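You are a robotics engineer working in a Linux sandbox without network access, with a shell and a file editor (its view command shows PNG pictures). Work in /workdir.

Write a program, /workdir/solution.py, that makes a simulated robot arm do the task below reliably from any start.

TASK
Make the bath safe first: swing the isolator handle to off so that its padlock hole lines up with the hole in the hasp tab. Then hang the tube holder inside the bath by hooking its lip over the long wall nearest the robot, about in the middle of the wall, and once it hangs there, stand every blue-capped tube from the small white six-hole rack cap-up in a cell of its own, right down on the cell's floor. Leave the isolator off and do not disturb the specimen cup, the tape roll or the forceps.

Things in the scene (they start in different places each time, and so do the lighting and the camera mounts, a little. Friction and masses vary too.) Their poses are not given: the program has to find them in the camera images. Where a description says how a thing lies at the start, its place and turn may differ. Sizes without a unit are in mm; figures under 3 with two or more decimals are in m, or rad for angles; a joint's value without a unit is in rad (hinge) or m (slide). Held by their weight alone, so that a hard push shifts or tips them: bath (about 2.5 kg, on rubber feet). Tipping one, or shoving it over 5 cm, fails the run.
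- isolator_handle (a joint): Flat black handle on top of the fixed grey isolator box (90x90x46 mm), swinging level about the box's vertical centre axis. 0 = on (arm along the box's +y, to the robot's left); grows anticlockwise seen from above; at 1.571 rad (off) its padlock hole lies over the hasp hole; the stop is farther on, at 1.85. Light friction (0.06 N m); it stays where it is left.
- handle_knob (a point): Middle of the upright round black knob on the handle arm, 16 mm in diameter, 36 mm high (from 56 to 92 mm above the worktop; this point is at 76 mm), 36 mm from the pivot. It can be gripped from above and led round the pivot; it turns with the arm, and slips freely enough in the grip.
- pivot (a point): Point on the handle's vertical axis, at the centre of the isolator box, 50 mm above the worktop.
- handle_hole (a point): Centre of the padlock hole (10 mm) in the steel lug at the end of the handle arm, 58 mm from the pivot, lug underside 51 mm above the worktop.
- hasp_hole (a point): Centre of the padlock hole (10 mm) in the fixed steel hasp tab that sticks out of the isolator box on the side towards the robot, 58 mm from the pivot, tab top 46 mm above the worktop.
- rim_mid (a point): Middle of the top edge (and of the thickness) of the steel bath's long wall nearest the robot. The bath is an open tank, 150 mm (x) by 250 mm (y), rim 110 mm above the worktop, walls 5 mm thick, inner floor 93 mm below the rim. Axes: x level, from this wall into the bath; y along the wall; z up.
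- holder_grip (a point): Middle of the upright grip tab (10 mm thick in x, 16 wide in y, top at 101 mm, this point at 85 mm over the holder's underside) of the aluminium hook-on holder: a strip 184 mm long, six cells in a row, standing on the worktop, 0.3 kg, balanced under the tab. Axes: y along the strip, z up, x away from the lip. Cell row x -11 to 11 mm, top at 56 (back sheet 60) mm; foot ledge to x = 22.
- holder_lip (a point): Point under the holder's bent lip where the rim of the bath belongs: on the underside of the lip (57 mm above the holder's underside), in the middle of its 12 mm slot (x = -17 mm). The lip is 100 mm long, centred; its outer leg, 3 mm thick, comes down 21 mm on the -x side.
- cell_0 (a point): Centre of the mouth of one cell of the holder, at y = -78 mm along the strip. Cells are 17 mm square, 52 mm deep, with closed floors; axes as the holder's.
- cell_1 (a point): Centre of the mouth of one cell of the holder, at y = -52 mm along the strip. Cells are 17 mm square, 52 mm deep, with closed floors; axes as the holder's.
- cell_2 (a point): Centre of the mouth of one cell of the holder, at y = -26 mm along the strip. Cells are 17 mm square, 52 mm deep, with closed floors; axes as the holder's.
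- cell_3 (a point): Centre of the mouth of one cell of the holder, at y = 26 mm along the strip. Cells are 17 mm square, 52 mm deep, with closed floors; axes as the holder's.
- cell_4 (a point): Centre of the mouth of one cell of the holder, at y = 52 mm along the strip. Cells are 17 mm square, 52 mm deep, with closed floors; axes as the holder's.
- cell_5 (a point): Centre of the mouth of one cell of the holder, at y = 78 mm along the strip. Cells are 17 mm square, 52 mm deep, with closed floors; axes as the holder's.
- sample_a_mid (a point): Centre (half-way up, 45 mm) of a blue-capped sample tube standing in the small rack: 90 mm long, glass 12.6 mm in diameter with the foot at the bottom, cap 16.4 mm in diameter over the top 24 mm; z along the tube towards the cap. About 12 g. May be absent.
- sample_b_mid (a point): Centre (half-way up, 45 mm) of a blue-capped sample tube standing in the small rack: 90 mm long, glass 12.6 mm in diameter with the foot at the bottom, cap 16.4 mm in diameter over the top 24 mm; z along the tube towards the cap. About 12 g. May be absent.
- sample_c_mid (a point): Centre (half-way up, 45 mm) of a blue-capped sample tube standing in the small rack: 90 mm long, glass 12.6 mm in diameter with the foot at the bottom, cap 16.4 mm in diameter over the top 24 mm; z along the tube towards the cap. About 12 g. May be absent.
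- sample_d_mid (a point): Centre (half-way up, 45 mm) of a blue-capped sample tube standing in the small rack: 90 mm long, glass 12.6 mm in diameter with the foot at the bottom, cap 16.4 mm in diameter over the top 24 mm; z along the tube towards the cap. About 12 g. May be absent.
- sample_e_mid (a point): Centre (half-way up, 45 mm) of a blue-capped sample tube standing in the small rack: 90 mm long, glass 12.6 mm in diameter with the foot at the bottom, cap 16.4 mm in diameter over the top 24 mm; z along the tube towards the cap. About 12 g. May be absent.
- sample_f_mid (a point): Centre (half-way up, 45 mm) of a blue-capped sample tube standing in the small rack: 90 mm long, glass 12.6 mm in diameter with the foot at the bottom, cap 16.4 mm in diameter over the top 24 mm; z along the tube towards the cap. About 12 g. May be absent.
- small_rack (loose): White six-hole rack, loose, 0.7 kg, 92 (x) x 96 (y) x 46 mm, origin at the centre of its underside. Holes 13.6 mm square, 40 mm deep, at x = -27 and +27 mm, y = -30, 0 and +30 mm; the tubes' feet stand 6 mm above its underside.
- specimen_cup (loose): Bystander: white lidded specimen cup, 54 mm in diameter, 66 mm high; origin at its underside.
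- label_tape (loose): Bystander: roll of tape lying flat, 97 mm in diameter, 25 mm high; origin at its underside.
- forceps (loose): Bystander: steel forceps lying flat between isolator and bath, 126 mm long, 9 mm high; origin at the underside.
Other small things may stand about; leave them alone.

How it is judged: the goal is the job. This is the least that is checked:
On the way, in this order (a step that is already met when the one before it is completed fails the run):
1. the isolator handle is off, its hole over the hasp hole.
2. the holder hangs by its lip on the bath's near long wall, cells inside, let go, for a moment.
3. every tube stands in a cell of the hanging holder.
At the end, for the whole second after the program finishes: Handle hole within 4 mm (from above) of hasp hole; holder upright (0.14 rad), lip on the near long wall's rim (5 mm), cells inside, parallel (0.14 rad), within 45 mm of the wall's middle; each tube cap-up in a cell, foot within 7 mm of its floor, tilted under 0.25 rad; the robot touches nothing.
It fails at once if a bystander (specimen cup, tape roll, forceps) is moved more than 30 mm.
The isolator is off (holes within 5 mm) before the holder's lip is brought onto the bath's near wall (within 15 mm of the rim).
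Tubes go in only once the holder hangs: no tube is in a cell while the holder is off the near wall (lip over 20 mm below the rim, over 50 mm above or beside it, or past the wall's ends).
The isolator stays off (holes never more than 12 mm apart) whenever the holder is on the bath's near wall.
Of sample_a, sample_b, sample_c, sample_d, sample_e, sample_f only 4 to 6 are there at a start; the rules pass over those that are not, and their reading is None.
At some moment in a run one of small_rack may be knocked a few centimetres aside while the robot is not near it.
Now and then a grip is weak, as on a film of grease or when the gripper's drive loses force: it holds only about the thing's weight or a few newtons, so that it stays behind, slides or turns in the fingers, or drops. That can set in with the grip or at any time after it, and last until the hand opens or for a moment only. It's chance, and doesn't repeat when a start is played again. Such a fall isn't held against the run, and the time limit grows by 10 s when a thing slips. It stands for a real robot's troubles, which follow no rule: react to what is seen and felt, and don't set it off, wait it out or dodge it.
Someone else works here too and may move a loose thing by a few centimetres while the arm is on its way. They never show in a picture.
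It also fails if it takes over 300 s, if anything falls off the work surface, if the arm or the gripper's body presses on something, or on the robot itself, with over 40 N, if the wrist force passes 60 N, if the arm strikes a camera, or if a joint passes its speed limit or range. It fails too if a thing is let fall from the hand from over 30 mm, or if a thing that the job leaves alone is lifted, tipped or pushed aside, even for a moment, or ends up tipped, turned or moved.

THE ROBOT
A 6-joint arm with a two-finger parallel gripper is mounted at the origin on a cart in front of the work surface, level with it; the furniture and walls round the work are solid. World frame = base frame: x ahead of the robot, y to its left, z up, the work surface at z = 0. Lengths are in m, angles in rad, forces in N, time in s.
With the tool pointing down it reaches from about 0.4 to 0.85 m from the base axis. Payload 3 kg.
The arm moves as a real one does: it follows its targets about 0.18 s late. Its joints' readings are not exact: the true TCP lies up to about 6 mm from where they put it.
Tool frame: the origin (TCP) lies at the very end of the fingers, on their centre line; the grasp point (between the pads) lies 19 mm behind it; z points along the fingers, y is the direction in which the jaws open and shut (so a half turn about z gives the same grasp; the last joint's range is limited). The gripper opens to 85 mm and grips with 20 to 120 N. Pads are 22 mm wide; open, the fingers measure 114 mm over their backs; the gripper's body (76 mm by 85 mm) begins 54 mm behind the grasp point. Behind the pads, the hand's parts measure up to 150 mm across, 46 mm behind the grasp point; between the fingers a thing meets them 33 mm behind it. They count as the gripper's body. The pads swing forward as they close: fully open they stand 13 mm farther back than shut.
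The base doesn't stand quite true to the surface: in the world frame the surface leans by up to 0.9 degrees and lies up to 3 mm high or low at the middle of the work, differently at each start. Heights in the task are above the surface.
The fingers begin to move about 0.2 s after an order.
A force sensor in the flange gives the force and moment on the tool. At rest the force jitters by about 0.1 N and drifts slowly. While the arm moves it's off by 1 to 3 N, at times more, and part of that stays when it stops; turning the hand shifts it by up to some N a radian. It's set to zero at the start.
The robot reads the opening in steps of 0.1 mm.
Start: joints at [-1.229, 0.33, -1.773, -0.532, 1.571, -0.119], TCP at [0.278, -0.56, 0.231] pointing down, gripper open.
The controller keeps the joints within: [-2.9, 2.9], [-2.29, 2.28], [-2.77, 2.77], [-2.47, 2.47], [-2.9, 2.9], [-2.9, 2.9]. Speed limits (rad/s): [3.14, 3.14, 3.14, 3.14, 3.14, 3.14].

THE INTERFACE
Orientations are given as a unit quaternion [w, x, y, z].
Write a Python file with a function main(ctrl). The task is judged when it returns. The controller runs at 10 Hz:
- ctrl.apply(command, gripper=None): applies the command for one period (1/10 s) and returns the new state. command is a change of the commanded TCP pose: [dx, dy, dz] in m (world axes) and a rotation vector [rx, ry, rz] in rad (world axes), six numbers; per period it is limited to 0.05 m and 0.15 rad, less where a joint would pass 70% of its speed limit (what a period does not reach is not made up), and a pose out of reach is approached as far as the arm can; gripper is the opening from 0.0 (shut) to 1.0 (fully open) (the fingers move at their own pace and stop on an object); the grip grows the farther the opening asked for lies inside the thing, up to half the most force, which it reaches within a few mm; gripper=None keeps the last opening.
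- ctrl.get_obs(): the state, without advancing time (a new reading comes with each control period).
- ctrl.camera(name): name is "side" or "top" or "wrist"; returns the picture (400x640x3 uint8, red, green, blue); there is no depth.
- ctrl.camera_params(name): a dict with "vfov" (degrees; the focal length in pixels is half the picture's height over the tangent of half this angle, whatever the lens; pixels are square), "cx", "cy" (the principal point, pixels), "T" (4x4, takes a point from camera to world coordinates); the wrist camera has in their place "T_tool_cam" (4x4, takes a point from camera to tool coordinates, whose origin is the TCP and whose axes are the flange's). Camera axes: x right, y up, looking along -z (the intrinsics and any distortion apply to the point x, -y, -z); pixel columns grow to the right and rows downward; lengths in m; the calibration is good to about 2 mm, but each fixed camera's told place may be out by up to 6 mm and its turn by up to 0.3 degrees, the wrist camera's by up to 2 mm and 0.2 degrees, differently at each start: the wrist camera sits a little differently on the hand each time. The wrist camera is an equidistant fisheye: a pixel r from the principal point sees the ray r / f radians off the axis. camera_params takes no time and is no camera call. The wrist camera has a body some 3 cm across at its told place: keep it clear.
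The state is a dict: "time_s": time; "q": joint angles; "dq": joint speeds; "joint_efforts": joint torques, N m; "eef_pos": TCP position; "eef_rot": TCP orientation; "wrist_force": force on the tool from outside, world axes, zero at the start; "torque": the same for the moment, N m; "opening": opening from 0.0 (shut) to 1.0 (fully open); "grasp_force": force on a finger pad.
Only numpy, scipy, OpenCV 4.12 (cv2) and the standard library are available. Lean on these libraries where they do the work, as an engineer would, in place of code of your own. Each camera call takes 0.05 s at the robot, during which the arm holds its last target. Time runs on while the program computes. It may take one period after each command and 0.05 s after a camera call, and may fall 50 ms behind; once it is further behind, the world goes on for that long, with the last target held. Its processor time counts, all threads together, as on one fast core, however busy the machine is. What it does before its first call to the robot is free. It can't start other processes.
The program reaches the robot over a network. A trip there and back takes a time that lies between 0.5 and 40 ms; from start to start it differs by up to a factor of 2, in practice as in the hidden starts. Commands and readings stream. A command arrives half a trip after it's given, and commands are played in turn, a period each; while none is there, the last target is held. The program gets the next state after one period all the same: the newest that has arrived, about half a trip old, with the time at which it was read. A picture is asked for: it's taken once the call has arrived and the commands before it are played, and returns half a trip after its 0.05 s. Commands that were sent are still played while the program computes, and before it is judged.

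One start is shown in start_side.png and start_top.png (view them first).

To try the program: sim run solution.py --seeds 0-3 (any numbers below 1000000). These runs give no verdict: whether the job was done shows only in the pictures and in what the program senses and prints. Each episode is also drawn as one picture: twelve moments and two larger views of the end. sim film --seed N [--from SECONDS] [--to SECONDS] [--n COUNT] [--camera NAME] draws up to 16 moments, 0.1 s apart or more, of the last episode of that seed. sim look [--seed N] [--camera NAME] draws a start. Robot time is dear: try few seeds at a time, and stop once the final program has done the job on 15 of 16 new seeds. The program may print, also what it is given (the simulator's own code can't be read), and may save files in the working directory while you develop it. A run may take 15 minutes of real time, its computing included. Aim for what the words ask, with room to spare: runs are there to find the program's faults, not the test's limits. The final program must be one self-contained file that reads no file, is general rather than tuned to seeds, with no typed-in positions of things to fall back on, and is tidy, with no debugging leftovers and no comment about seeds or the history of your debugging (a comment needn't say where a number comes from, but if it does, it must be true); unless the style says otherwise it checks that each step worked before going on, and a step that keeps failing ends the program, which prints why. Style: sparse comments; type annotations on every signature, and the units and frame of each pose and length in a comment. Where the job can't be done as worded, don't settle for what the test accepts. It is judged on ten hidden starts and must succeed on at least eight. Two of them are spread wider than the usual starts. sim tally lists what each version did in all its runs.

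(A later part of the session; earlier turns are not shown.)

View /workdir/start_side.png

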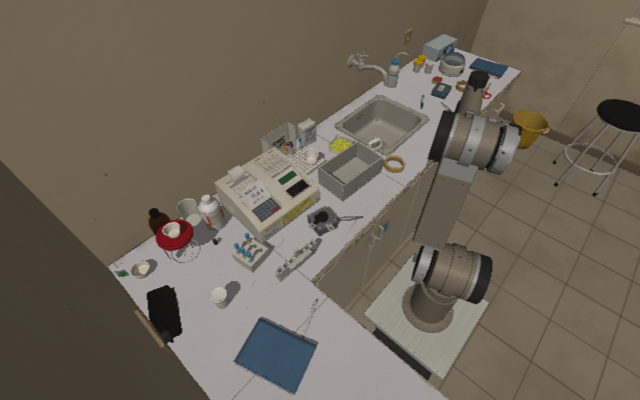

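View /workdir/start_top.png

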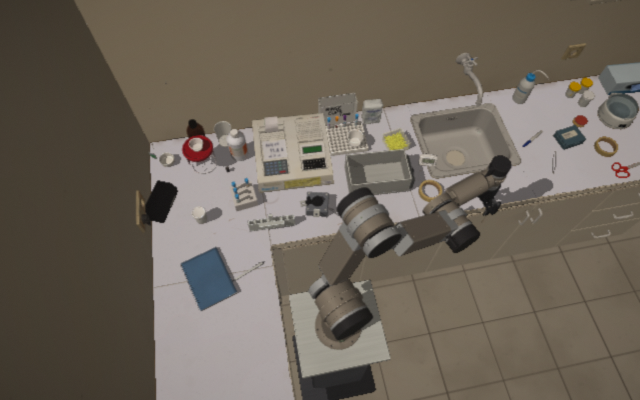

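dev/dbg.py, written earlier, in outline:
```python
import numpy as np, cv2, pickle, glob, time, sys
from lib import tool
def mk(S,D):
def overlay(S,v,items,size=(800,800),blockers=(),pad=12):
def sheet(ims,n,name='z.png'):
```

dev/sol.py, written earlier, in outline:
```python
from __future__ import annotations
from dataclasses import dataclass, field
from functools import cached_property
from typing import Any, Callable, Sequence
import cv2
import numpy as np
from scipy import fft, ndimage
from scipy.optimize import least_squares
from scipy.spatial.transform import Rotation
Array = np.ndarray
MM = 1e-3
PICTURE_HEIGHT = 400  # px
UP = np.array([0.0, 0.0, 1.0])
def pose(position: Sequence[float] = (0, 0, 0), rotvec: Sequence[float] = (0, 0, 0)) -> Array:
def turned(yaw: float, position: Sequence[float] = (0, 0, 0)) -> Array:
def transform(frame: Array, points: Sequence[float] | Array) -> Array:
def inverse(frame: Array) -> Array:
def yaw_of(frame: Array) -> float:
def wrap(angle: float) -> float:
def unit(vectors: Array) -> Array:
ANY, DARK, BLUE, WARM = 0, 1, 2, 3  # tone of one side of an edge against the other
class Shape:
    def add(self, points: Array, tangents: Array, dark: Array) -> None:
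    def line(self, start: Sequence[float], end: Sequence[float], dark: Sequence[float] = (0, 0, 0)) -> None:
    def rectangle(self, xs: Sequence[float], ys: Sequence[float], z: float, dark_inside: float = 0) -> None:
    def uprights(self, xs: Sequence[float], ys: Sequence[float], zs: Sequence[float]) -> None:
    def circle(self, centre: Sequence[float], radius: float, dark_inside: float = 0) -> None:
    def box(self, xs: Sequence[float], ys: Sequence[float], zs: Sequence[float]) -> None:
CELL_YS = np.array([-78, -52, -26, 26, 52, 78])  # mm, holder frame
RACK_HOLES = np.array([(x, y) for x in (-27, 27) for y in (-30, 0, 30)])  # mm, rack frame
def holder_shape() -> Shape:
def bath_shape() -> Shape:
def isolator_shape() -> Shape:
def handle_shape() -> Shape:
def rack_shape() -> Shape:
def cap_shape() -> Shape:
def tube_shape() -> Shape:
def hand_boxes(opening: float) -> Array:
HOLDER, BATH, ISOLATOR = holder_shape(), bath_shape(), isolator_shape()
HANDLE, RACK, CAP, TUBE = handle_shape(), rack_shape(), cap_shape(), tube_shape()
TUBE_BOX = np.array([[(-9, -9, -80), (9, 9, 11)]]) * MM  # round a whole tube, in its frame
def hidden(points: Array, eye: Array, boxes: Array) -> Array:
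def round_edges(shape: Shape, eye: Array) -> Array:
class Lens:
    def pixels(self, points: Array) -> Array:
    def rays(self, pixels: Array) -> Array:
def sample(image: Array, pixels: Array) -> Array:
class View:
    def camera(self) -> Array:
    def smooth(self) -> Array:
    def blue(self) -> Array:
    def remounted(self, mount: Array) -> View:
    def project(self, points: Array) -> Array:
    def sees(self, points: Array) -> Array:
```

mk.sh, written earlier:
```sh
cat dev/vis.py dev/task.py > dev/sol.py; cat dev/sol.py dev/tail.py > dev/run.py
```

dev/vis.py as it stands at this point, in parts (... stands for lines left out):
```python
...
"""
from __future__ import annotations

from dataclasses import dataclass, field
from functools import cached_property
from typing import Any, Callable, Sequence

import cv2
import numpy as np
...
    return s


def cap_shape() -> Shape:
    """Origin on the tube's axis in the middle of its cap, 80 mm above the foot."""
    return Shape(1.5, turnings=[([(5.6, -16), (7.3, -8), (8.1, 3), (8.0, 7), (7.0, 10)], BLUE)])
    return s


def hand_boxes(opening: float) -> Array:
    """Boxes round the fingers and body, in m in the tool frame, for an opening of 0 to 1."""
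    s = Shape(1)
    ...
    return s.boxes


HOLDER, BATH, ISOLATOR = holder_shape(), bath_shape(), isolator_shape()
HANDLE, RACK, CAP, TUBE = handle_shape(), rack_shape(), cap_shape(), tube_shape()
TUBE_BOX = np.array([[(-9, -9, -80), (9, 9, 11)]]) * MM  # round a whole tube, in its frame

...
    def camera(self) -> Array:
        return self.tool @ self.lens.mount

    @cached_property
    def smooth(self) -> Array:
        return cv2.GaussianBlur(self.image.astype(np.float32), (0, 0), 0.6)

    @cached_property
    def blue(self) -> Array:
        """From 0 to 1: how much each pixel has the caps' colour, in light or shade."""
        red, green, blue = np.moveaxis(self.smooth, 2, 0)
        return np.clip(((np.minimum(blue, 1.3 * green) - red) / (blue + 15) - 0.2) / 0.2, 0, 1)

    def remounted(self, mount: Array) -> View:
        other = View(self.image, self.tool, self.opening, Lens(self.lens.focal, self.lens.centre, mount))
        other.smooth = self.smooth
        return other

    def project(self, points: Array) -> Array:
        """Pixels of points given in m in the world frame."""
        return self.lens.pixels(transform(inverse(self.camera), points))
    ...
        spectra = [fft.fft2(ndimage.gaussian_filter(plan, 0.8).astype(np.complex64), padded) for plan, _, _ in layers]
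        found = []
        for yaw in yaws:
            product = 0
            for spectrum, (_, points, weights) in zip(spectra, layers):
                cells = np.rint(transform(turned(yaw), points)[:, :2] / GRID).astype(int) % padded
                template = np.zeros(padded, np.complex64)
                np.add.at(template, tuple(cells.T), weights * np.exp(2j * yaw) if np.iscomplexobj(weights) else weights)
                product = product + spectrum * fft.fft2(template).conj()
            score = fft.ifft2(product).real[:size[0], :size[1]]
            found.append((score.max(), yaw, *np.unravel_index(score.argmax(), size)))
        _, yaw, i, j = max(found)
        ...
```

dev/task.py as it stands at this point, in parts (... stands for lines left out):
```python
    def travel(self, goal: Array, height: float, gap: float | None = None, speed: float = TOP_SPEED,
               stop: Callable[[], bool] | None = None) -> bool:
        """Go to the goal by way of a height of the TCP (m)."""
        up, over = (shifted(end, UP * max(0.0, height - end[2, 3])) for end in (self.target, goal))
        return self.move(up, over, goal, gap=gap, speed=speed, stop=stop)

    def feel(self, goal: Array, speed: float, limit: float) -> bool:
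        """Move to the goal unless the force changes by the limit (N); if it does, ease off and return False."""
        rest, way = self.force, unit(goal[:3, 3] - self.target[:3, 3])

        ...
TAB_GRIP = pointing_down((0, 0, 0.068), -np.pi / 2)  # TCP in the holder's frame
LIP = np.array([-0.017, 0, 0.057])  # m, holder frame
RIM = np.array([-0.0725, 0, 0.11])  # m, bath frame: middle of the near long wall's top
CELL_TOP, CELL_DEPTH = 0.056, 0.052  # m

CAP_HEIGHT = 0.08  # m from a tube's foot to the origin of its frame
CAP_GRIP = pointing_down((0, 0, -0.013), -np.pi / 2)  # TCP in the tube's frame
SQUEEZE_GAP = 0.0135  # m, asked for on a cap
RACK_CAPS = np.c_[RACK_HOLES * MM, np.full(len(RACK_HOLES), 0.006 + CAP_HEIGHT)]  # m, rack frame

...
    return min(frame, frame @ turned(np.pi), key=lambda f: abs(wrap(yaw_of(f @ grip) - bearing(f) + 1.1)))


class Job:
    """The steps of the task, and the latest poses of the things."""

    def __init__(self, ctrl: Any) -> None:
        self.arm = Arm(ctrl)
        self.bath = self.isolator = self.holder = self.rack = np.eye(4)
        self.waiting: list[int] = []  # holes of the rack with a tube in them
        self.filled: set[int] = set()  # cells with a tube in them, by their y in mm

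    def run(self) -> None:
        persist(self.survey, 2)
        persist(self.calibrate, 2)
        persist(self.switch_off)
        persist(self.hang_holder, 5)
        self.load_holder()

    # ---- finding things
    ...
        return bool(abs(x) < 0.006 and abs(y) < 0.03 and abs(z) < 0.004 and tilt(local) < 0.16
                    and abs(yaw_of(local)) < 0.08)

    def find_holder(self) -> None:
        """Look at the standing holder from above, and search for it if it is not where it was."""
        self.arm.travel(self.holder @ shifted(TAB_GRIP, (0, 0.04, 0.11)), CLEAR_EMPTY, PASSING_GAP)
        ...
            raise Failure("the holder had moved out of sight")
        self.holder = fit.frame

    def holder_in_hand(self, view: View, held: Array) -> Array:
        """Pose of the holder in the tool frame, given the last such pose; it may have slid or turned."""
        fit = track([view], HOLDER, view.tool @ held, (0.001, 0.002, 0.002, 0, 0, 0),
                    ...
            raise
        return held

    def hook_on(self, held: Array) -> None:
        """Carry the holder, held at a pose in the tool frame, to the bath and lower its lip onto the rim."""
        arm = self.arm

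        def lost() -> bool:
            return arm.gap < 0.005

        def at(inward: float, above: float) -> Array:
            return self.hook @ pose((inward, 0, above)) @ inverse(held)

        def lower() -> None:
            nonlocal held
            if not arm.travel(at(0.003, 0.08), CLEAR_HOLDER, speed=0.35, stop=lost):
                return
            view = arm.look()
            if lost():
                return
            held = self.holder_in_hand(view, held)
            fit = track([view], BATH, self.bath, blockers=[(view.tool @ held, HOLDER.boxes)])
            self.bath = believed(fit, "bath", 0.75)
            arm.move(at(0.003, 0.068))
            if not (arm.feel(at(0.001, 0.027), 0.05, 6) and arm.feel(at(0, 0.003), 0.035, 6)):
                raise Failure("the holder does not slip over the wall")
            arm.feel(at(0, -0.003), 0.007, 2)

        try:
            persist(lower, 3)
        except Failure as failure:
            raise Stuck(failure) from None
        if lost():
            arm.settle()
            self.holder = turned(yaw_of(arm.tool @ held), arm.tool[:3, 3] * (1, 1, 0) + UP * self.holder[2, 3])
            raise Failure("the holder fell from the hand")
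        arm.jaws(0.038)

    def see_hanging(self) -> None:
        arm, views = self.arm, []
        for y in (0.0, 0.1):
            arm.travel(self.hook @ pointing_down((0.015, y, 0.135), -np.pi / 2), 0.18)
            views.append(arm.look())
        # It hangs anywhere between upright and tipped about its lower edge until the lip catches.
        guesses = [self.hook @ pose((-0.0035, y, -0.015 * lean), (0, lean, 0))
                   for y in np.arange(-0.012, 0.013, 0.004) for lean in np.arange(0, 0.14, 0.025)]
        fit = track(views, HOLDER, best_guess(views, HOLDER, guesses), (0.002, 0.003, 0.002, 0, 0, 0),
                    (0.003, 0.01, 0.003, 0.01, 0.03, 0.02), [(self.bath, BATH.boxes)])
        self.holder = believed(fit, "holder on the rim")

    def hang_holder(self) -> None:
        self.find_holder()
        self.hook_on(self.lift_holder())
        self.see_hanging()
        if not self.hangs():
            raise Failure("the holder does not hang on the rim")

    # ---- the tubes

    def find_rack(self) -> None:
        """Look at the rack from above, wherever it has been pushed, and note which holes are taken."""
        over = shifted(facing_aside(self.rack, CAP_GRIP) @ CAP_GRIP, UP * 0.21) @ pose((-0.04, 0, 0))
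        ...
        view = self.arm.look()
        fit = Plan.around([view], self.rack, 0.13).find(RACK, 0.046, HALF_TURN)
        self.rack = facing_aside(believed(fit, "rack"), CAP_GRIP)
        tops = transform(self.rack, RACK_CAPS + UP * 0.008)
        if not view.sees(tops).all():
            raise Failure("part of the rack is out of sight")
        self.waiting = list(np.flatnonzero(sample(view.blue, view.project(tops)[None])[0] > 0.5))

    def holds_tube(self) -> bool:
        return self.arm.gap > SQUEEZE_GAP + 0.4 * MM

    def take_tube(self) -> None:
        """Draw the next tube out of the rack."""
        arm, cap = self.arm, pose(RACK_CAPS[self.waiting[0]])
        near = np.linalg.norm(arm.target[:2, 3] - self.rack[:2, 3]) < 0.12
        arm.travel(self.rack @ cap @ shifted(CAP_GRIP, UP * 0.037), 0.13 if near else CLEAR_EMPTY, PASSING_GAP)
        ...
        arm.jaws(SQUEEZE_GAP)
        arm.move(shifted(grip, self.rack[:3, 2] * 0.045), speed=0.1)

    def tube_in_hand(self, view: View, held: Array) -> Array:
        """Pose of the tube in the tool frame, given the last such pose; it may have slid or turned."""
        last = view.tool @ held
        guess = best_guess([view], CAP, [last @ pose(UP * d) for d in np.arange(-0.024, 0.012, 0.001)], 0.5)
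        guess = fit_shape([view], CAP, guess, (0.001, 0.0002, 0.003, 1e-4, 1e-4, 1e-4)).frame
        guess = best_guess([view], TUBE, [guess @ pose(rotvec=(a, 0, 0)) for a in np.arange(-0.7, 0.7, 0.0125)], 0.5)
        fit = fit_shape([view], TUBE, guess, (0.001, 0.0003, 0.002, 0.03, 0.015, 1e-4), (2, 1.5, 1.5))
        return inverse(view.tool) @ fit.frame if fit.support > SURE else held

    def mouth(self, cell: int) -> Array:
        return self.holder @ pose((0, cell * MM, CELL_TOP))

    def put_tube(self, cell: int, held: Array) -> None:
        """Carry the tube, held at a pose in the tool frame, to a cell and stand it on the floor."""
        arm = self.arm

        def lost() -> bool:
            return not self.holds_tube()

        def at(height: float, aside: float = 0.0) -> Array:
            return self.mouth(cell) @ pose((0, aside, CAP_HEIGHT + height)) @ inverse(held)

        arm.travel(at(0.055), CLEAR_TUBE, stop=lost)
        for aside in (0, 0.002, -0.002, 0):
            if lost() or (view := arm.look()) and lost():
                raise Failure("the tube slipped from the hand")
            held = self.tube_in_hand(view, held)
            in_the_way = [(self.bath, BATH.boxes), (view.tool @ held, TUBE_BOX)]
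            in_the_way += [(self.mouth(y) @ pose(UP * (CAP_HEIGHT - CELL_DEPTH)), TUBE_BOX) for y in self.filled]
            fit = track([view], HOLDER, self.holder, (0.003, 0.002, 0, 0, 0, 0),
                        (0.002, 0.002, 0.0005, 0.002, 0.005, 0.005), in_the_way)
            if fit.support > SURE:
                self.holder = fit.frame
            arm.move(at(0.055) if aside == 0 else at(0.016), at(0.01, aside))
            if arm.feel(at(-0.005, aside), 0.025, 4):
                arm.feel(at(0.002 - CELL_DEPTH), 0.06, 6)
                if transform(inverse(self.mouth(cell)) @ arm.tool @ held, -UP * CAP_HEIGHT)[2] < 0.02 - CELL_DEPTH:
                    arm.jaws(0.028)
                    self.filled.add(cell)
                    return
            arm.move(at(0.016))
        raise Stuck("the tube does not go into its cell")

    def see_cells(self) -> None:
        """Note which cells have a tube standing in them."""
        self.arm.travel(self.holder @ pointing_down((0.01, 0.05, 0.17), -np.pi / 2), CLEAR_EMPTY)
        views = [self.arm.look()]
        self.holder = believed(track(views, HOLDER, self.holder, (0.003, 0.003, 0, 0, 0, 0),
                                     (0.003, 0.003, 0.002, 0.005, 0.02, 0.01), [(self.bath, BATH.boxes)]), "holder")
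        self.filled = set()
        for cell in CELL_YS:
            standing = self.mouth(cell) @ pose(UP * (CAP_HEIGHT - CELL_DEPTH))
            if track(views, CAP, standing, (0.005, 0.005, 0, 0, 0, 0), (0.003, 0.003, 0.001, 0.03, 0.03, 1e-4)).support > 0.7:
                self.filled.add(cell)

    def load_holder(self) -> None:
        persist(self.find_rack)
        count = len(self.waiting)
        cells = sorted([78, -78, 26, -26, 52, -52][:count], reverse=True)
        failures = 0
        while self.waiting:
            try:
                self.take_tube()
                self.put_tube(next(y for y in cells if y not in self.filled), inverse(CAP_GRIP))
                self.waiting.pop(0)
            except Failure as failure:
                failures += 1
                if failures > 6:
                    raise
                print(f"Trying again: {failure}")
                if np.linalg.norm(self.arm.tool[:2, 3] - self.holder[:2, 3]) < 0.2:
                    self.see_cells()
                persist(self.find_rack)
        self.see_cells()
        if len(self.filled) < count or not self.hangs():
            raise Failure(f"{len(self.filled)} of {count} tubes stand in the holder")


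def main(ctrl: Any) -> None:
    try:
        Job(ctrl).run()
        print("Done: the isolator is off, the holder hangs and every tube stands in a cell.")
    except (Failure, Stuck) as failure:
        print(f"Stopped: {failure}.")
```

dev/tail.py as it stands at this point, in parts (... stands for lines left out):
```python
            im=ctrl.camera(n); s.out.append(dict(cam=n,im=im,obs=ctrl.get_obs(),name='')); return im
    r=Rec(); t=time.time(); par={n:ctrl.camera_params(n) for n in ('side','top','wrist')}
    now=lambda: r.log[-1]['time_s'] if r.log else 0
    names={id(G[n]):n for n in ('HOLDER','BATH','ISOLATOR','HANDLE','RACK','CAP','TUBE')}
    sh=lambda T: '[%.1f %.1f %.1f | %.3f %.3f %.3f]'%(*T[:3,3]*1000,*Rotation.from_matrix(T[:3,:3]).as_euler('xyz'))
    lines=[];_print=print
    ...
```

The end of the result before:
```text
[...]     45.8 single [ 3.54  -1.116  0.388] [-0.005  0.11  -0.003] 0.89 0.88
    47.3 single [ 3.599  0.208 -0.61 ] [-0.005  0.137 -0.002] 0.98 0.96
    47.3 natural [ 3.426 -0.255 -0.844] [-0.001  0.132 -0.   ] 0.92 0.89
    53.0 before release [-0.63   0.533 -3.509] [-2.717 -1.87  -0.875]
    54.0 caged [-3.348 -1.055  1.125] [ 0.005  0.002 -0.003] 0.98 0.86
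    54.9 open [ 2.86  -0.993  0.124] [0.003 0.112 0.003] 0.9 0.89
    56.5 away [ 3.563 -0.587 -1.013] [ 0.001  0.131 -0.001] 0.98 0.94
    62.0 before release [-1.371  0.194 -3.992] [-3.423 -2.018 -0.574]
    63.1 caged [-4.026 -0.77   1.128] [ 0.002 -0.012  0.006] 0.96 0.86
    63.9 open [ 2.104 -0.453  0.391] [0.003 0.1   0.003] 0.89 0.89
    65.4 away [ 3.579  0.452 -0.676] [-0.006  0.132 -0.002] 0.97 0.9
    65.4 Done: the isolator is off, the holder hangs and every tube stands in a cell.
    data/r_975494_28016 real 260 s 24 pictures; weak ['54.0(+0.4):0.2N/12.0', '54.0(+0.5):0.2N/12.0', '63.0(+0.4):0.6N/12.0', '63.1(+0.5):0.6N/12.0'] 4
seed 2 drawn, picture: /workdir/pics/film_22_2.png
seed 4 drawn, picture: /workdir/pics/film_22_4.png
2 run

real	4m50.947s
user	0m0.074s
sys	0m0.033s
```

```bash
cd /workdir && python3 - <<'E'
s=open('dev/vis.py').read()
def rep(a,b,new):
    global s
    i=s.index(a);j=s.index(b,i);s=s[:i]+new+s[j:]
rep("def cap_shape","def hand_boxes",'''def tube_shape(cap: bool, foot: bool) -> Shape:
    """A tube's cap, the red or amber liquid in its foot, or both; origin in the cap, 80 mm above the foot."""
    s = Shape(1.5)
    if cap:
        s.turnings.append(([(5.6, -16), (7.3, -8), (8.1, 3), (8.0, 7), (7.0, 10)], BLUE))
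    if foot:
        s.turnings.append(([(5.3, -78.2), (5.3, -58)], WARM))
        s.box((-6.5, 6.5), (-6.5, 6.5), (-63, -27))  # the label
    return s


''')
s=s.replace("HOLDER, BATH, ISOLATOR = holder_shape(), bath_shape(), isolator_shape()\nHANDLE, RACK, CAP, TUBE = handle_shape(), rack_shape(), cap_shape(), tube_shape()","HOLDER, BATH, RACK = holder_shape(), bath_shape(), rack_shape()\nISOLATOR, HANDLE = isolator_shape(), handle_shape()\nCAP, FOOT, TUBE = tube_shape(True, False), tube_shape(False, True), tube_shape(True, True)")
s=s.replace('''    def remounted(''','''    @cached_property
    def warm(self) -> Array:
        """From 0 to 1: how much each pixel has the colour of a tube's liquid."""
        red, green, _ = np.moveaxis(self.smooth, 2, 0)
        return np.clip((np.log((red + 10) / (green + 10)) - 0.08) / 0.12, 0, 1)

    def blue_spots(self) -> list[tuple[Array, float]]:
        """Each patch of the caps' colour: the ray to it (world axes) and its solid angle."""
        _, _, stats, centres = cv2.connectedComponentsWithStats((self.blue > 0.8).astype(np.uint8))
        rays = self.lens.rays(centres[1:]) @ self.camera[:3, :3].T
        return list(zip(rays, stats[1:, cv2.CC_STAT_AREA] / self.lens.focal ** 2))

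    def remounted(''')
s+='''

# ---------------------------------------------------------------- loose tubes

def tube_pose(cap: Array, axis: Array) -> Array:
    """Pose of a tube from its cap's place (m) and its foot-to-cap direction; x is level."""
    across = unit(np.cross(axis + (1e-6, 0, 0), UP))
    frame = pose(cap)
    frame[:3, :3] = np.stack([across, np.cross(axis, across), axis], axis=1)
    return frame


def caps_seen_twice(first: View, second: View) -> list[Array]:
    """Places (m, world frame) where the two pictures agree on something of a cap's colour and size."""
    eyes, places = np.array([first.camera[:3, 3], second.camera[:3, 3]]), []
    spots = [[spot for spot in view.blue_spots() if spot[1] > 5e-4] for view in (first, second)]
    for (ray, size), (other_ray, other_size) in product(*spots):
        ranges = np.linalg.lstsq(np.stack([ray, -other_ray], axis=1), eyes[1] - eyes[0])[0]
        ends = eyes + ranges[:, None] * (ray, other_ray)
        areas = ranges ** 2 * (size, other_size) / MM ** 2
        if ranges.min() > 0 and np.linalg.norm(ends[0] - ends[1]) < 4 * MM and 100 < areas.min() and areas.max() < 550:
            places.append(ends.mean(axis=0))
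    return places


def fit_loose_tube(views: Sequence[View], cap: Array) -> Fit:
    """Fit a tube that may point any way, given where its cap is (m, world frame)."""
    heading, rise = np.meshgrid(np.arange(0, 2 * np.pi, 0.025), np.arange(-0.4, 1.57, 0.025))
    axes = np.stack([np.cos(rise) * np.cos(heading), np.cos(rise) * np.sin(heading), np.sin(rise)], axis=-1)
    score = -0.1 * np.abs(rise)
    for view, (depth, weight) in product(views, ((0.066, 1), (0.071, 1), (0.076, 1), (0.088, -0.5))):
        score += weight * sample(cv2.GaussianBlur(view.warm, (0, 0), 2.5), view.project(cap - depth * axes))
    guess = tube_pose(cap, axes[np.unravel_index(score.argmax(), score.shape)])
    return fit_shape(views, TUBE, guess, (0.003, 0.003, 0.003, 0.1, 0.1, 1e-4), (4, 3, 2, 1.5, 1.5))
'''
s=s.replace("from functools import cached_property\n","from functools import cached_property\nfrom itertools import product\n")
s=s.replace("            product = 0\n","            total = 0\n").replace("product = product + spectrum","total = total + spectrum").replace("fft.ifft2(product)","fft.ifft2(total)")
open('dev/vis.py','w').write(s)

s=open('dev/task.py').read()
rep("        up, over = (shifted(end","    def feel(",'''        up, over = (shifted(end, UP * max(0.0, height - end[2, 3])) for end in (self.target, goal))
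        upright = [pointing_down(end[:3, 3], yaw_of(end)) for end in (up, over) if tilt(end @ FINGERS_DOWN) > 0.3]
        return self.move(up, *upright, over, goal, gap=gap, speed=speed, stop=stop)

''')
s=s.replace("CELL_TOP, CELL_DEPTH","HOOKED_LEAN = 0.128  # let go on the rim, the holder tips about its lower edge until its lip catches\nBATH_FLOOR = 0.017  # m above the worktop\nCELL_TOP, CELL_DEPTH",1)
s=s.replace("SQUEEZE_GAP = 0.0135","SLANT = np.pi / 4  # of the hand against a tube that it picks up lying\nSQUEEZE_GAP = 0.0135")
s=s.replace("        self.bath = self.isolator = self.holder = self.rack = np.eye(4)\n","        self.bath = self.isolator = self.holder = self.rack = np.eye(4)\n        self.clearing = np.eye(4)  # where the holder stood, and the worktop is free once it is gone\n")
s=s.replace("        persist(self.hang_holder, 5)\n","        persist(self.hang_holder, 6)\n")
rep("    def find_holder","    def holder_in_hand",'''    def over_bath(self, frame: Array) -> bool:
        x, y, _ = transform(inverse(self.bath), frame[:3, 3])
        return bool(abs(x) < 0.09 and abs(y) < 0.14)

    def find_holder(self) -> None:
        """Look at the standing holder from above, and search for it if it is not where it was."""
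        self.arm.travel(self.holder @ shifted(TAB_GRIP, (0, 0.04, 0.11)), CLEAR_EMPTY, PASSING_GAP)
        fit = Plan.around([self.arm.look()], self.holder, 0.17).find(HOLDER, 0.058, HALF_TURN)
        if fit.support < 0.65:
            views = self.sweep()
            fits = [Plan(views, WORK_XS, WORK_YS, self.bath[2, 3] + level).find(HOLDER, 0.058, HALF_TURN)
                    for level in (0, BATH_FLOOR, RIM[2] - LIP[2])]
            self.holder = believed(max(fits, key=lambda f: f.support), "holder")
            raise Failure("the holder was not where it had been")
        self.holder = fit.frame
        if not self.over_bath(self.holder):
            self.clearing = self.levelled(self.holder)

''')
rep("    def hook_on","    # ---- the tubes",'''    def hook_on(self, held: Array) -> None:
        """Carry the holder, held at a pose in the tool frame, to the bath and lower its lip onto the rim."""
        arm = self.arm

        def lost() -> bool:
            return arm.gap < 0.005

        def at(inward: float, above: float) -> Array:
            return self.hook @ pose((inward, 0, above)) @ inverse(held)

        def lower() -> None:
            nonlocal held
            if not arm.travel(at(0.003, 0.08), CLEAR_HOLDER, speed=0.35, stop=lost):
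                return
            view = arm.look()
            if lost():
                return
            held = self.holder_in_hand(view, held)
            fit = track([view], BATH, self.bath, blockers=[(view.tool @ held, HOLDER.boxes)])
            self.bath = believed(fit, "bath", 0.75)
            arm.move(at(0.003, 0.068))
            if not (arm.feel(at(0, 0.027), 0.05, 6) and arm.feel(at(0.001, 0.004), 0.035, 6)) and not lost():
                raise Failure("the holder does not slip over the wall")
            arm.feel(at(0.002, -0.003), 0.008, 2)

        try:
            persist(lower, 3)
        except Failure as failure:
            raise Stuck(failure) from None
        arm.jaws(0.038)
        x, y, _ = arm.tool[:3, 3]
        self.holder = self.levelled(turned(yaw_of(arm.tool @ held), (x, y, self.clearing[2, 3])))
        if not self.over_bath(self.holder):
            raise Failure("the holder fell from the hand")

    def fit_hanging(self, views: Sequence[View], places: Sequence[float], blockers: Blockers = ()) -> Fit:
        """Fit the holder where it can hang, at one of the places along the wall (m from its middle)."""
        guesses = [self.hook @ pose((-0.0035, y, -0.015 * lean), (0, lean, 0))
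                   for y in places for lean in HOOKED_LEAN - np.arange(0, 0.1, 0.03)]
        return track(views, HOLDER, best_guess(views, HOLDER, guesses), (0.002, 0.002, 0.002, 0, 0, 0),
                     (0.002, 0.003, 0.001, 0.003, 0.004, 0.005), [(self.bath, BATH.boxes), *blockers])

    def hang_holder(self) -> None:
        self.find_holder()
        self.hook_on(self.lift_holder())
        views = []
        for y in (0.0, 0.1):
            self.arm.travel(self.hook @ pointing_down((0.015, y, 0.135), -np.pi / 2), 0.18)
            views.append(self.arm.look())
        fit = self.fit_hanging(views, np.arange(-0.012, 0.013, 0.003))
        if fit.support < 0.65:
            fit = self.fit_hanging(views, np.arange(-0.033, 0.034, 0.003))
        self.holder = believed(fit, "holder on the rim", 0.65)
        if not self.hangs():
            raise Failure("the holder does not hang as it should")

''')
rep("        tops = transform(self.rack","    def holds_tube",'''        if not view.sees(transform(self.rack, RACK_CAPS)).all():
            raise Failure("part of the rack is out of sight")
        self.waiting = [i for i, cap in enumerate(RACK_CAPS) if cap_stands(view, self.rack @ pose(cap), 0.002)]

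''')
s=s.replace('''class Job:''','''def cap_stands(view: View, cap: Array, play: float) -> bool:
    """Whether the picture shows a cap within some play (m, sideways) of a pose."""
    fit = track([view], CAP, cap, (play, play, 0, 0, 0, 0), (0.002, 0.002, 0.001, 0.02, 0.02, 1e-4))
    return fit.support > 0.5 and sample(view.blue, view.project(fit.frame[:3, 3])[None, None])[0, 0] > 0.5


class Job:''')
rep("    def tube_in_hand","def main(",'''    def tube_in_hand(self, view: View, held: Array) -> Array:
        """Pose of the tube in the tool frame, given the last such pose; it may have slid or turned."""
        last = view.tool @ held
        cap = best_guess([view], CAP, [last @ pose(UP * d) for d in np.arange(-0.024, 0.012, 0.001)], 0.5)
        cap = fit_shape([view], CAP, cap, (0.001, 0.0002, 0.003, 1e-4, 1e-4, 1e-4))
        if cap.support < 0.4:
            return held
        turns = [cap.frame @ pose(rotvec=(angle, 0, 0)) for angle in np.arange(-0.7, 0.7, 0.0125)]
        tube = fit_shape([view], TUBE, best_guess([view], FOOT, turns, 0.5),
                         (0.001, 0.0003, 0.002, 0.03, 0.015, 1e-4), (2, 1.5, 1.5))
        foot = fit_shape([view], FOOT, tube.frame, np.full(6, 1e-5), (1.5,))
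        return inverse(view.tool) @ (tube if foot.support > 0.3 else cap).frame

    def mouth(self, cell: int) -> Array:
        return self.holder @ pose((0, cell * MM, CELL_TOP))

    def standing(self, cell: int) -> Array:
        """Pose of a tube on a cell's floor."""
        return self.mouth(cell) @ pose(UP * (CAP_HEIGHT - CELL_DEPTH))

    def follow_holder(self, view: View, blockers: Blockers = ()) -> bool:
        """Bring the hanging holder's pose up to date; False if the picture does not show it well enough."""
        along = (inverse(self.hook) @ self.holder)[1, 3]
        tubes = [(self.standing(cell), TUBE_BOX) for cell in self.filled]
        fit = self.fit_hanging([view], along + np.array([-0.003, 0, 0.003]), [*tubes, *blockers])
        if fit.support > 0.6:
            self.holder = fit.frame
        return fit.support > 0.6

    def put_tube(self, cell: int, held: Array) -> None:
        """Carry the tube, held at a pose in the tool frame, to a cell and stand it on the floor."""
        arm = self.arm

        def at(height: float, aside: float = 0.0) -> Array:
            """Pose of the TCP with the tube's foot above the cell's mouth, and aside along the strip (m)."""
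            return self.mouth(cell) @ pose((0, aside, CAP_HEIGHT + height)) @ inverse(held)

        arm.travel(at(0.055), CLEAR_TUBE, stop=self.tube_lost)
        for attempt, aside in enumerate((0, 0, 0.0025, -0.0025, 0.005, -0.005)):
            view = None if self.tube_lost() else arm.look()
            if self.tube_lost():
                raise Failure("the tube slipped from the hand")
            held = self.tube_in_hand(view, held)
            self.follow_holder(view, [(view.tool @ held, TUBE_BOX)])
            arm.move(at(0.02 if attempt else 0.055), at(0.009, aside))
            if arm.feel(at(-0.005, aside), 0.022, 4):
                arm.feel(at(0.002 - CELL_DEPTH, aside / 2), 0.055, 6)
                if self.tube_lost():
                    raise Failure("the tube slipped from the hand")
                if (inverse(self.standing(cell)) @ arm.tool @ held)[2, 3] < 0.02:
                    arm.jaws(0.028)
                    self.filled.add(cell)
                    return
            arm.move(at(0.02))
        raise Stuck("the tube does not go into its cell")

    def see_cells(self) -> None:
        """Note which cells have a tube standing in them."""
        self.arm.travel(self.hook @ pointing_down((0.02, 0.06, 0.17), -np.pi / 2), CLEAR_EMPTY, PASSING_GAP)
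        view = self.arm.look()
        if not (self.follow_holder(view) and self.hangs()):
            raise Failure("the holder is not seen hanging")
        self.filled = {cell for cell in CELL_YS if cap_stands(view, self.standing(cell), 0.005)}

    # ---- tubes that fell

    def in_cell(self, eye: Array, ray: Array) -> bool:
        """Whether a line of sight from a place (m, world frame) passes through the cap of a loaded tube."""
        return any(np.linalg.norm(np.cross(self.standing(cell)[:3, 3] - eye, ray)) < 0.012 for cell in self.filled)

    def see_stray(self, spot: Array) -> tuple[list[View], Array]:
        """Two pictures of a loose tube near a spot (m, world frame), and the tube's pose."""
        views = []
        for side in (-0.05, 0.05):
            over = pointing_down((spot[0] + side + 0.024, spot[1] + 0.045, 0.19), -np.pi / 2)
            self.arm.travel(over, 0.19, JAW_SPAN)
            views.append(self.arm.look())
        caps = [cap for cap in caps_seen_twice(*views) if np.linalg.norm(cap[:2] - spot[:2]) < 0.12
                and all(np.linalg.norm(cap - self.standing(cell)[:3, 3]) > 0.012 for cell in self.filled)]
        fits = [fit_loose_tube(views, cap) for cap in caps]
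        if not fits:
            raise Failure("the fallen tube is not there")
        return views, believed(max(fits, key=lambda fit: fit.support), "fallen tube", 0.4)

    def find_stray(self) -> tuple[list[View], Array]:
        tried: list[Array] = []
        for x in (0.52, 0.64):
            for view in self.sweep(x):
                eye = view.camera[:3, 3]
                for ray, size in view.blue_spots():
                    reach = (eye[2] - 0.015) / max(-ray[2], 0.1)
                    spot = eye + reach * ray
                    if (100 < size * (reach / MM) ** 2 < 900 and 0.33 < np.hypot(*spot[:2]) < 0.87
                            and not self.in_cell(eye, ray) and all(np.linalg.norm(spot - old) > 0.04 for old in tried)):
                        tried.append(spot)
                        with suppress(Failure):
                            return self.see_stray(spot)
        raise Stuck("a fallen tube is nowhere to be seen")

    def grip_stray(self, views: list[View], tube: Array, slant: float) -> Array:
        """Grip a loose tube's cap, the hand leaning by the slant towards that end; returns its pose in the tool frame."""
        arm = self.arm

        def grip_on(frame: Array) -> Array:
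            """The camera's side of the hand faces the foot, if the last joint allows."""
            cap, axis = frame[:3, 3], frame[:3, 2]
            if axis[2] > 0.98:
                return pointing_down(cap - UP * 0.013, yaw_of(self.rack) - np.pi / 2)
            yaw = np.arctan2(-axis[1], -axis[0])
            if abs(wrap(yaw - bearing(frame))) > 2.7:
                yaw += np.pi
            place = cap - 0.005 * axis if slant else cap - UP * (0.005 + 0.008 * axis[2])
            return pointing_down(place, yaw) @ pose(rotvec=(0, slant, 0))

        arm.travel(shifted(grip_on(tube), UP * 0.04), CLEAR_EMPTY, 0.028)
        fit = fit_shape([*views, arm.look()], TUBE, tube, (0.002, 0.002, 0.002, 0.03, 0.03, 1e-4), (4, 3, 2, 1.5))
        tube = believed(fit, "fallen tube", 0.4)
        grip = grip_on(tube)
        if arm.feel(shifted(grip, UP * 0.006), 0.03, 5):
            arm.feel(shifted(grip, -UP * (0.002 if slant else 0)), 0.008, 3)
            arm.settle(0.03)
            arm.jaws(SQUEEZE_GAP)
        if arm.gap > 0.018 or self.tube_lost():
            arm.jaws(0.028)
            raise Failure("the fingers missed the fallen tube")
        cap, axis = transform(inverse(arm.tool), tube[:3, 3]), arm.tool[:3, :3].T @ tube[:3, 2]
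        arm.move(shifted(arm.target, (tube[:3, 2] if tube[2, 2] > 0.7 else UP) * 0.045), speed=0.1)
        return pose(cap * (1, 0, 1), (0, np.arctan2(-axis[0], -axis[2]), 0)) @ inverse(shifted(CAP_GRIP, -CAP_GRIP[:3, 3]))

    def fetch_stray(self) -> Array:
        """Pick up a fallen tube so that it can be stood up; returns its pose in the tool frame."""
        arm = self.arm
        held = self.grip_stray(*self.find_stray(), 0)
        if -held[2, 2] > np.cos(SLANT + 0.1):
            return held
        # A lying tube is taken to the clearing, where there is room to grip it at a slant.
        lengthwise = self.clearing[:3, 1] * np.sign(self.clearing[1, 1])
        lying = tube_pose(transform(self.clearing, UP * 0.008), -lengthwise)
        goal = min((lying @ turned(turn) @ inverse(held) for turn in (0, np.pi)), key=lambda tool: tool[2, 2])
        if not arm.travel(shifted(goal, UP * 0.012), CLEAR_TUBE, speed=0.35, stop=self.tube_lost):
            raise Failure("the tube slipped from the hand")
        arm.settle(0.03)
        arm.feel(shifted(goal, -UP * 0.004), 0.012, 2.5)
        arm.jaws(0.028)
        return self.grip_stray(*self.see_stray(lying[:3, 3]), SLANT)

    # ---- loading

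    def load_holder(self) -> None:
        persist(self.find_rack)
        count = len(self.waiting)
        # Filling towards the camera keeps the next cell in sight, and leaves the last one open to a slanted hand.
        cells = sorted([78, -78, 26, -26, 52, -52][:count], reverse=True)
        failures = 0
        while len(self.filled) < count:
            cell = next(y for y in cells if y not in self.filled)
            try:
                if self.waiting:
                    self.take_tube()
                    self.put_tube(cell, inverse(CAP_GRIP))
                else:
                    self.put_tube(cell, self.fetch_stray())
            except Failure as failure:
                failures += 1
                if failures > 8:
                    raise
                print(f"Trying again: {failure}")
                if self.over_bath(self.arm.tool):
                    persist(self.see_cells, 2)
                else:
                    persist(self.find_rack)
                    self.waiting = list(np.roll(self.waiting, failures))
            else:
                if len(self.filled) == count:
                    persist(self.see_cells, 2)


''')
s=s.replace('''    def holds_tube(self) -> bool:
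        return self.arm.gap > SQUEEZE_GAP + 0.4 * MM''','''    def tube_lost(self) -> bool:
        return self.arm.gap < SQUEEZE_GAP + 0.4 * MM''')
s=s.replace("pose(RACK_CAPS[self.waiting[0]])","pose(RACK_CAPS[self.waiting.pop(0)])")
s=s.replace("        persist(self.find_rack)\n        count = len(self.waiting)\n","        persist(self.find_rack)\n        count = len(self.waiting)\n")
open('dev/task.py','w').write(s)
s=open('dev/vis.py').read()
s=s.replace("from dataclasses","from contextlib import suppress\nfrom dataclasses")
open('dev/vis.py','w').write(s)
s=open('dev/tail.py').read()
s=s.replace("'CAP','TUBE')","'CAP','TUBE','FOOT')")
open('dev/tail.py','w').write(s)
E
sh dev/mk.sh; cat > dev/t12.py <<'E'
from dbg import *
import sol as S
J=S.Job.__new__(S.Job)
for fn in sorted(glob.glob('data/r_*_2[67]*.pkl')):
  D=pickle.load(open(fn,'rb'));lens,vs=mk(S,D)
  out=[]
  rack=[f for f in D['fits'] if f['n']=='RACK'][0]['frame']
  for view in vs[:4]:
    eye=view.camera[:3,3]
    for ray,size in view.blue_spots():
        reach=(eye[2]-.015)/max(-ray[2],.1);spot=eye+reach*ray;a=size*(reach*1e3)**2
        if 100<a<900 and .33<np.hypot(*spot[:2])<.87: out.append(('R%d'%a) if np.linalg.norm(spot[:2]-rack[:2,3])<.13 else (np.round(spot[:2],2),int(a)))
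  print(fn,out)
  for k,f in enumerate(D['fits']):
    lens.mount=f['mount'];v=vs[f['idx'][0]]
    if f['n']=='RACK' and len(f['idx'])==1 and v.tool[2,3]>.19:
        print('  rack',[('%.2f'%S.track([v],S.CAP,f['frame']@S.pose(c),(.002,.002,0,0,0,0),(0.002, 0.002, 0.001, 0.02, 0.02, 1e-4)).support,int(S.cap_stands(v,f['frame']@S.pose(c),.002))) for c in S.RACK_CAPS])
    if f['n']=='BATH': J.bath=f['frame']
    if f['n']=='HOLDER' and f['idx'][0]>12 and S.tilt(J.bath)<.1 and np.linalg.norm(f['frame'][:2,3]-J.bath[:2,3])<.1 and .04<f['frame'][2,3]<.07:
        bl=[(v.tool@S.inverse(S.CAP_GRIP),S.TUBE_BOX)] if v.opening<.2 else []
        q=J.fit_hanging([vs[i] for i in f['idx']],[-.003,0,.003],bl);l=S.inverse(J.bath)@q.frame
        print('  ',f['idx'],'old %.2f new %.2f'%(f['support'],q.support),(S.transform(l,S.LIP)-S.RIM)*1e3,show(l)[3:])
E
python3 dev/t12.py
```

```text
data/r_145192_26955.pkl ['R410', 'R389', 'R428', 'R438', 'R423', 'R310', 'R292', 'R357', 'R301', 'R352']
   [13, 14] old 0.87 new 0.85 [ 3.8647 -0.2165 -0.2336] [ 0.0025  0.1294 -0.0006]
  rack [('1.00', 1), ('1.00', 1), ('1.00', 1), ('0.97', 1), ('0.97', 1), ('0.00', 0)]
   [17] old 0.84 new 0.85 [ 3.9138 -0.1399 -0.342 ] [-0.0002  0.1299 -0.0005]
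  rack [('0.00', 0), ('1.00', 1), ('1.00', 1), ('1.00', 1), ('1.00', 1), ('0.00', 0)]
   [21] old 0.87 new 0.90 [ 3.848  -0.2253 -0.3821] [0.0008 0.1304 0.0001]
   [23] old 0.84 new 0.84 [ 3.7726 -0.4324 -0.5222] [-0.0001  0.1324 -0.0005]
   [25] old 0.80 new 0.82 [ 3.4892 -0.683  -0.6061] [ 0.0002  0.131  -0.0014]
   [27] old 0.90 new 0.75 [ 3.3646 -1.8939  1.7252] [-0.0003  0.0993 -0.0016]
  rack [('0.00', 0), ('0.00', 0), ('0.00', 0), ('0.00', 0), ('0.00', 0), ('0.00', 0)]
   [30] old 0.79 new 0.79 [ 4.0769 -0.7347 -0.1693] [0.0006 0.1312 0.0006]
data/r_336343_26827.pkl ['R383', 'R371', 'R407', 'R396', 'R400', 'R325', 'R297', 'R332', 'R321', 'R299']
   [13, 14] old 0.85 new 0.82 [ 4.3709 -0.3034 -0.2875] [-0.0001  0.1303 -0.0019]
  rack [('0.97', 1), ('1.00', 1), ('0.00', 0), ('0.88', 1), ('0.93', 1), ('0.97', 1)]
   [17] old 0.88 new 0.88 [ 4.5962 -0.2991 -0.3152] [-0.0005  0.1336 -0.001 ]
   [18] old 0.82 new 0.81 [ 4.8041 -1.2593  1.1532] [-0.0002  0.1343 -0.0012]
  rack [('0.00', 0), ('1.00', 1), ('0.03', 0), ('0.94', 1), ('0.82', 1), ('0.94', 1)]
  rack [('0.12', 0), ('0.00', 0), ('0.03', 0), ('0.84', 1), ('1.00', 1), ('1.00', 1)]
data/r_336343_27650.pkl ['R407', 'R395', 'R385', 'R408', 'R390', 'R323', 'R290', 'R332', 'R320', 'R302']
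   [13, 14] old 0.85 new 0.85 [ 4.4429 -0.0311 -0.3862] [ 0.0004  0.1306 -0.0003]
  rack [('1.00', 1), ('1.00', 1), ('0.00', 0), ('0.97', 1), ('0.94', 1), ('0.97', 1)]
   [17] old 0.86 new 0.86 [ 4.3861 -0.4585 -0.1206] [0.0002 0.1314 0.0011]
  rack [('0.00', 0), ('1.00', 1), ('0.00', 0), ('0.94', 1), ('0.88', 1), ('0.94', 1)]
   [21] old 0.86 new 0.80 [ 4.6458 -0.2678 -0.7932] [-0.0005  0.1292  0.0001]
   [23] old 0.85 new 0.83 [ 3.8582 -0.3832 -1.244 ] [0.0004 0.13   0.0028]
   [25] old 0.91 new 0.93 [ 4.226  -0.433  -1.0911] [-0.0001  0.1326 -0.0041]
   [27] old 1.00 new 0.99 [ 3.0963 -1.042  -0.1953] [0.0006 0.13   0.0044]
   [28] old 0.73 new 0.73 [ 4.2225 -0.4058 -0.1091] [0.0004 0.1288 0.0012]
data/r_380940_27627.pkl ['R373', 'R397', 'R384', 'R390', 'R350', 'R376', 'R309', 'R362']
   [13, 14] old 0.93 new 0.93 [-1.6945 -0.0717  0.3339] [ 0.0017  0.0338 -0.0026]
  rack [('0.85', 1), ('0.16', 0), ('0.82', 1), ('0.86', 1), ('0.89', 1), ('0.03', 0)]
   [17] old 0.94 new 0.93 [-1.4497 -0.2336  0.7331] [-0.0002  0.0369 -0.0005]
  rack [('0.21', 0), ('0.18', 0), ('0.91', 1), ('0.88', 1), ('0.84', 1), ('0.00', 0)]
   [21] old 0.58 new 0.91 [ 4.3649 -0.3943 -0.4152] [-0.0008  0.1308 -0.0012]
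   [23] old 0.85 new 0.80 [ 2.644  -1.0121  0.5148] [0.0005 0.1302 0.0131]
   [25] old 0.88 new 0.92 [ 3.9091 -0.8135 -0.6118] [ 0.0005  0.0993 -0.0031]
   [26] old 0.70 new 0.78 [ 4.6849  0.268  -0.5441] [-0.0001  0.1263 -0.0001]
data/r_400383_26826.pkl ['R376', 'R380', 'R808', 'R411', 'R397', 'R273', 'R298', 'R260', 'R300', 'R273', 'R314']
   [13, 14] old 0.33 new 0.31 [ 3.737  -3.7962 -2.7894] [-0.0004  0.1288 -0.0035]
data/r_400383_27476.pkl ['R401', 'R393', 'R395', 'R265', 'R291', 'R264', 'R288', 'R275', 'R296']
   [13, 14] old 0.84 new 0.85 [-2.1767 -2.3164  1.1905] [ 0.0016  0.0308 -0.002 ]
  rack [('1.00', 1), ('1.00', 1), ('1.00', 1), ('0.91', 1), ('1.00', 1), ('1.00', 1)]
   [17] old 0.88 new 0.88 [-2.1141 -2.54    1.1006] [0.0007 0.0321 0.0018]
   [19] old 0.55 new 0.92 [ 4.199  -2.2971 -0.6843] [-0.      0.1278  0.002 ]
   [20] old 0.53 new 0.88 [ 4.5005 -2.1995 -0.9324] [-0.0003  0.1283  0.0014]
   [21] old 0.47 new 0.87 [ 4.3399 -2.2988 -0.2965] [-0.0004  0.1275  0.0026]
   [22] old 0.52 new 0.88 [ 4.3957 -2.2707 -0.4922] [0.0004 0.1289 0.0012]
data/r_933497_26955.pkl ['R338', 'R332', 'R375', 'R355', 'R214', 'R198', 'R221', 'R195']
   [13, 14] old 0.91 new 0.91 [ 4.9211 -0.6874 -1.2332] [-0.0003  0.128  -0.0024]
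   [15] old 0.77 new 0.86 [ 4.7442 -1.1068 -0.4091] [-0.0006  0.1359  0.0011]
   [15] old 0.68 new 0.86 [ 4.7442 -1.1068 -0.4091] [-0.0006  0.1359  0.0011]
   [16] old 0.66 new 0.93 [ 4.1384 -0.7004 -1.2232] [0.0002 0.1281 0.0013]
   [17] old 0.88 new 0.62 [3.634  4.0534 2.6789] [0.     0.1274 0.0091]
   [19, 20] old 0.84 new 0.84 [ 4.1379 -0.9703 -0.1972] [-0.      0.1269 -0.0036]
  rack [('1.00', 1), ('1.00', 1), ('0.06', 0), ('1.00', 1), ('0.21', 0), ('0.97', 1)]
   [23] old 0.86 new 0.87 [ 4.2666 -1.1261 -0.048 ] [ 0.0004  0.1327 -0.0003]
   [25] old 0.86 new 0.82 [ 3.9348 -1.1993 -1.2731] [-0.0004  0.1342  0.0006]
   [27] old 0.89 new 0.83 [ 2.9454 -1.0327 -1.7222] [0.0007 0.0999 0.0062]
   [29] old 0.96 new 0.85 [ 2.7125 -0.6713 -2.2017] [0.0006 0.0995 0.0019]
   [30] old 0.76 new 0.75 [ 4.3013 -1.1014  0.1514] [-0.0006  0.1336 -0.0009]
data/r_975494_27613.pkl ['R229', 'R232', 'R224', 'R217', 'R209', 'R336', 'R303', 'R342', 'R299', 'R270']
   [13, 14] old 0.90 new 0.89 [ 4.4909  0.2926 -0.962 ] [ 0.0002  0.1271 -0.0023]
  rack [('0.97', 1), ('0.88', 1), ('0.00', 0), ('0.88', 1), ('0.90', 1), ('0.85', 1)]
   [17] old 0.91 new 0.91 [ 4.5832  0.1873 -0.4349] [0.0004 0.1363 0.0004]
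   [19] old 0.90 new 0.90 [ 4.3341  0.2169 -1.2808] [-0.0005  0.1347 -0.0003]
   [21] old 0.84 new 0.86 [ 4.0853  0.0489 -1.031 ] [0.0005 0.1342 0.0007]
   [23] old 0.91 new 0.83 [ 3.0656 -0.1866 -1.8335] [0.0008 0.102  0.0064]
   [25] old 0.93 new 0.85 [ 3.2803 -0.6368 -0.4622] [-0.0002  0.0989 -0.0011]
   [26] old 0.81 new 0.80 [ 4.3829  0.3286 -1.1626] [0.0003 0.1338 0.0001]
```

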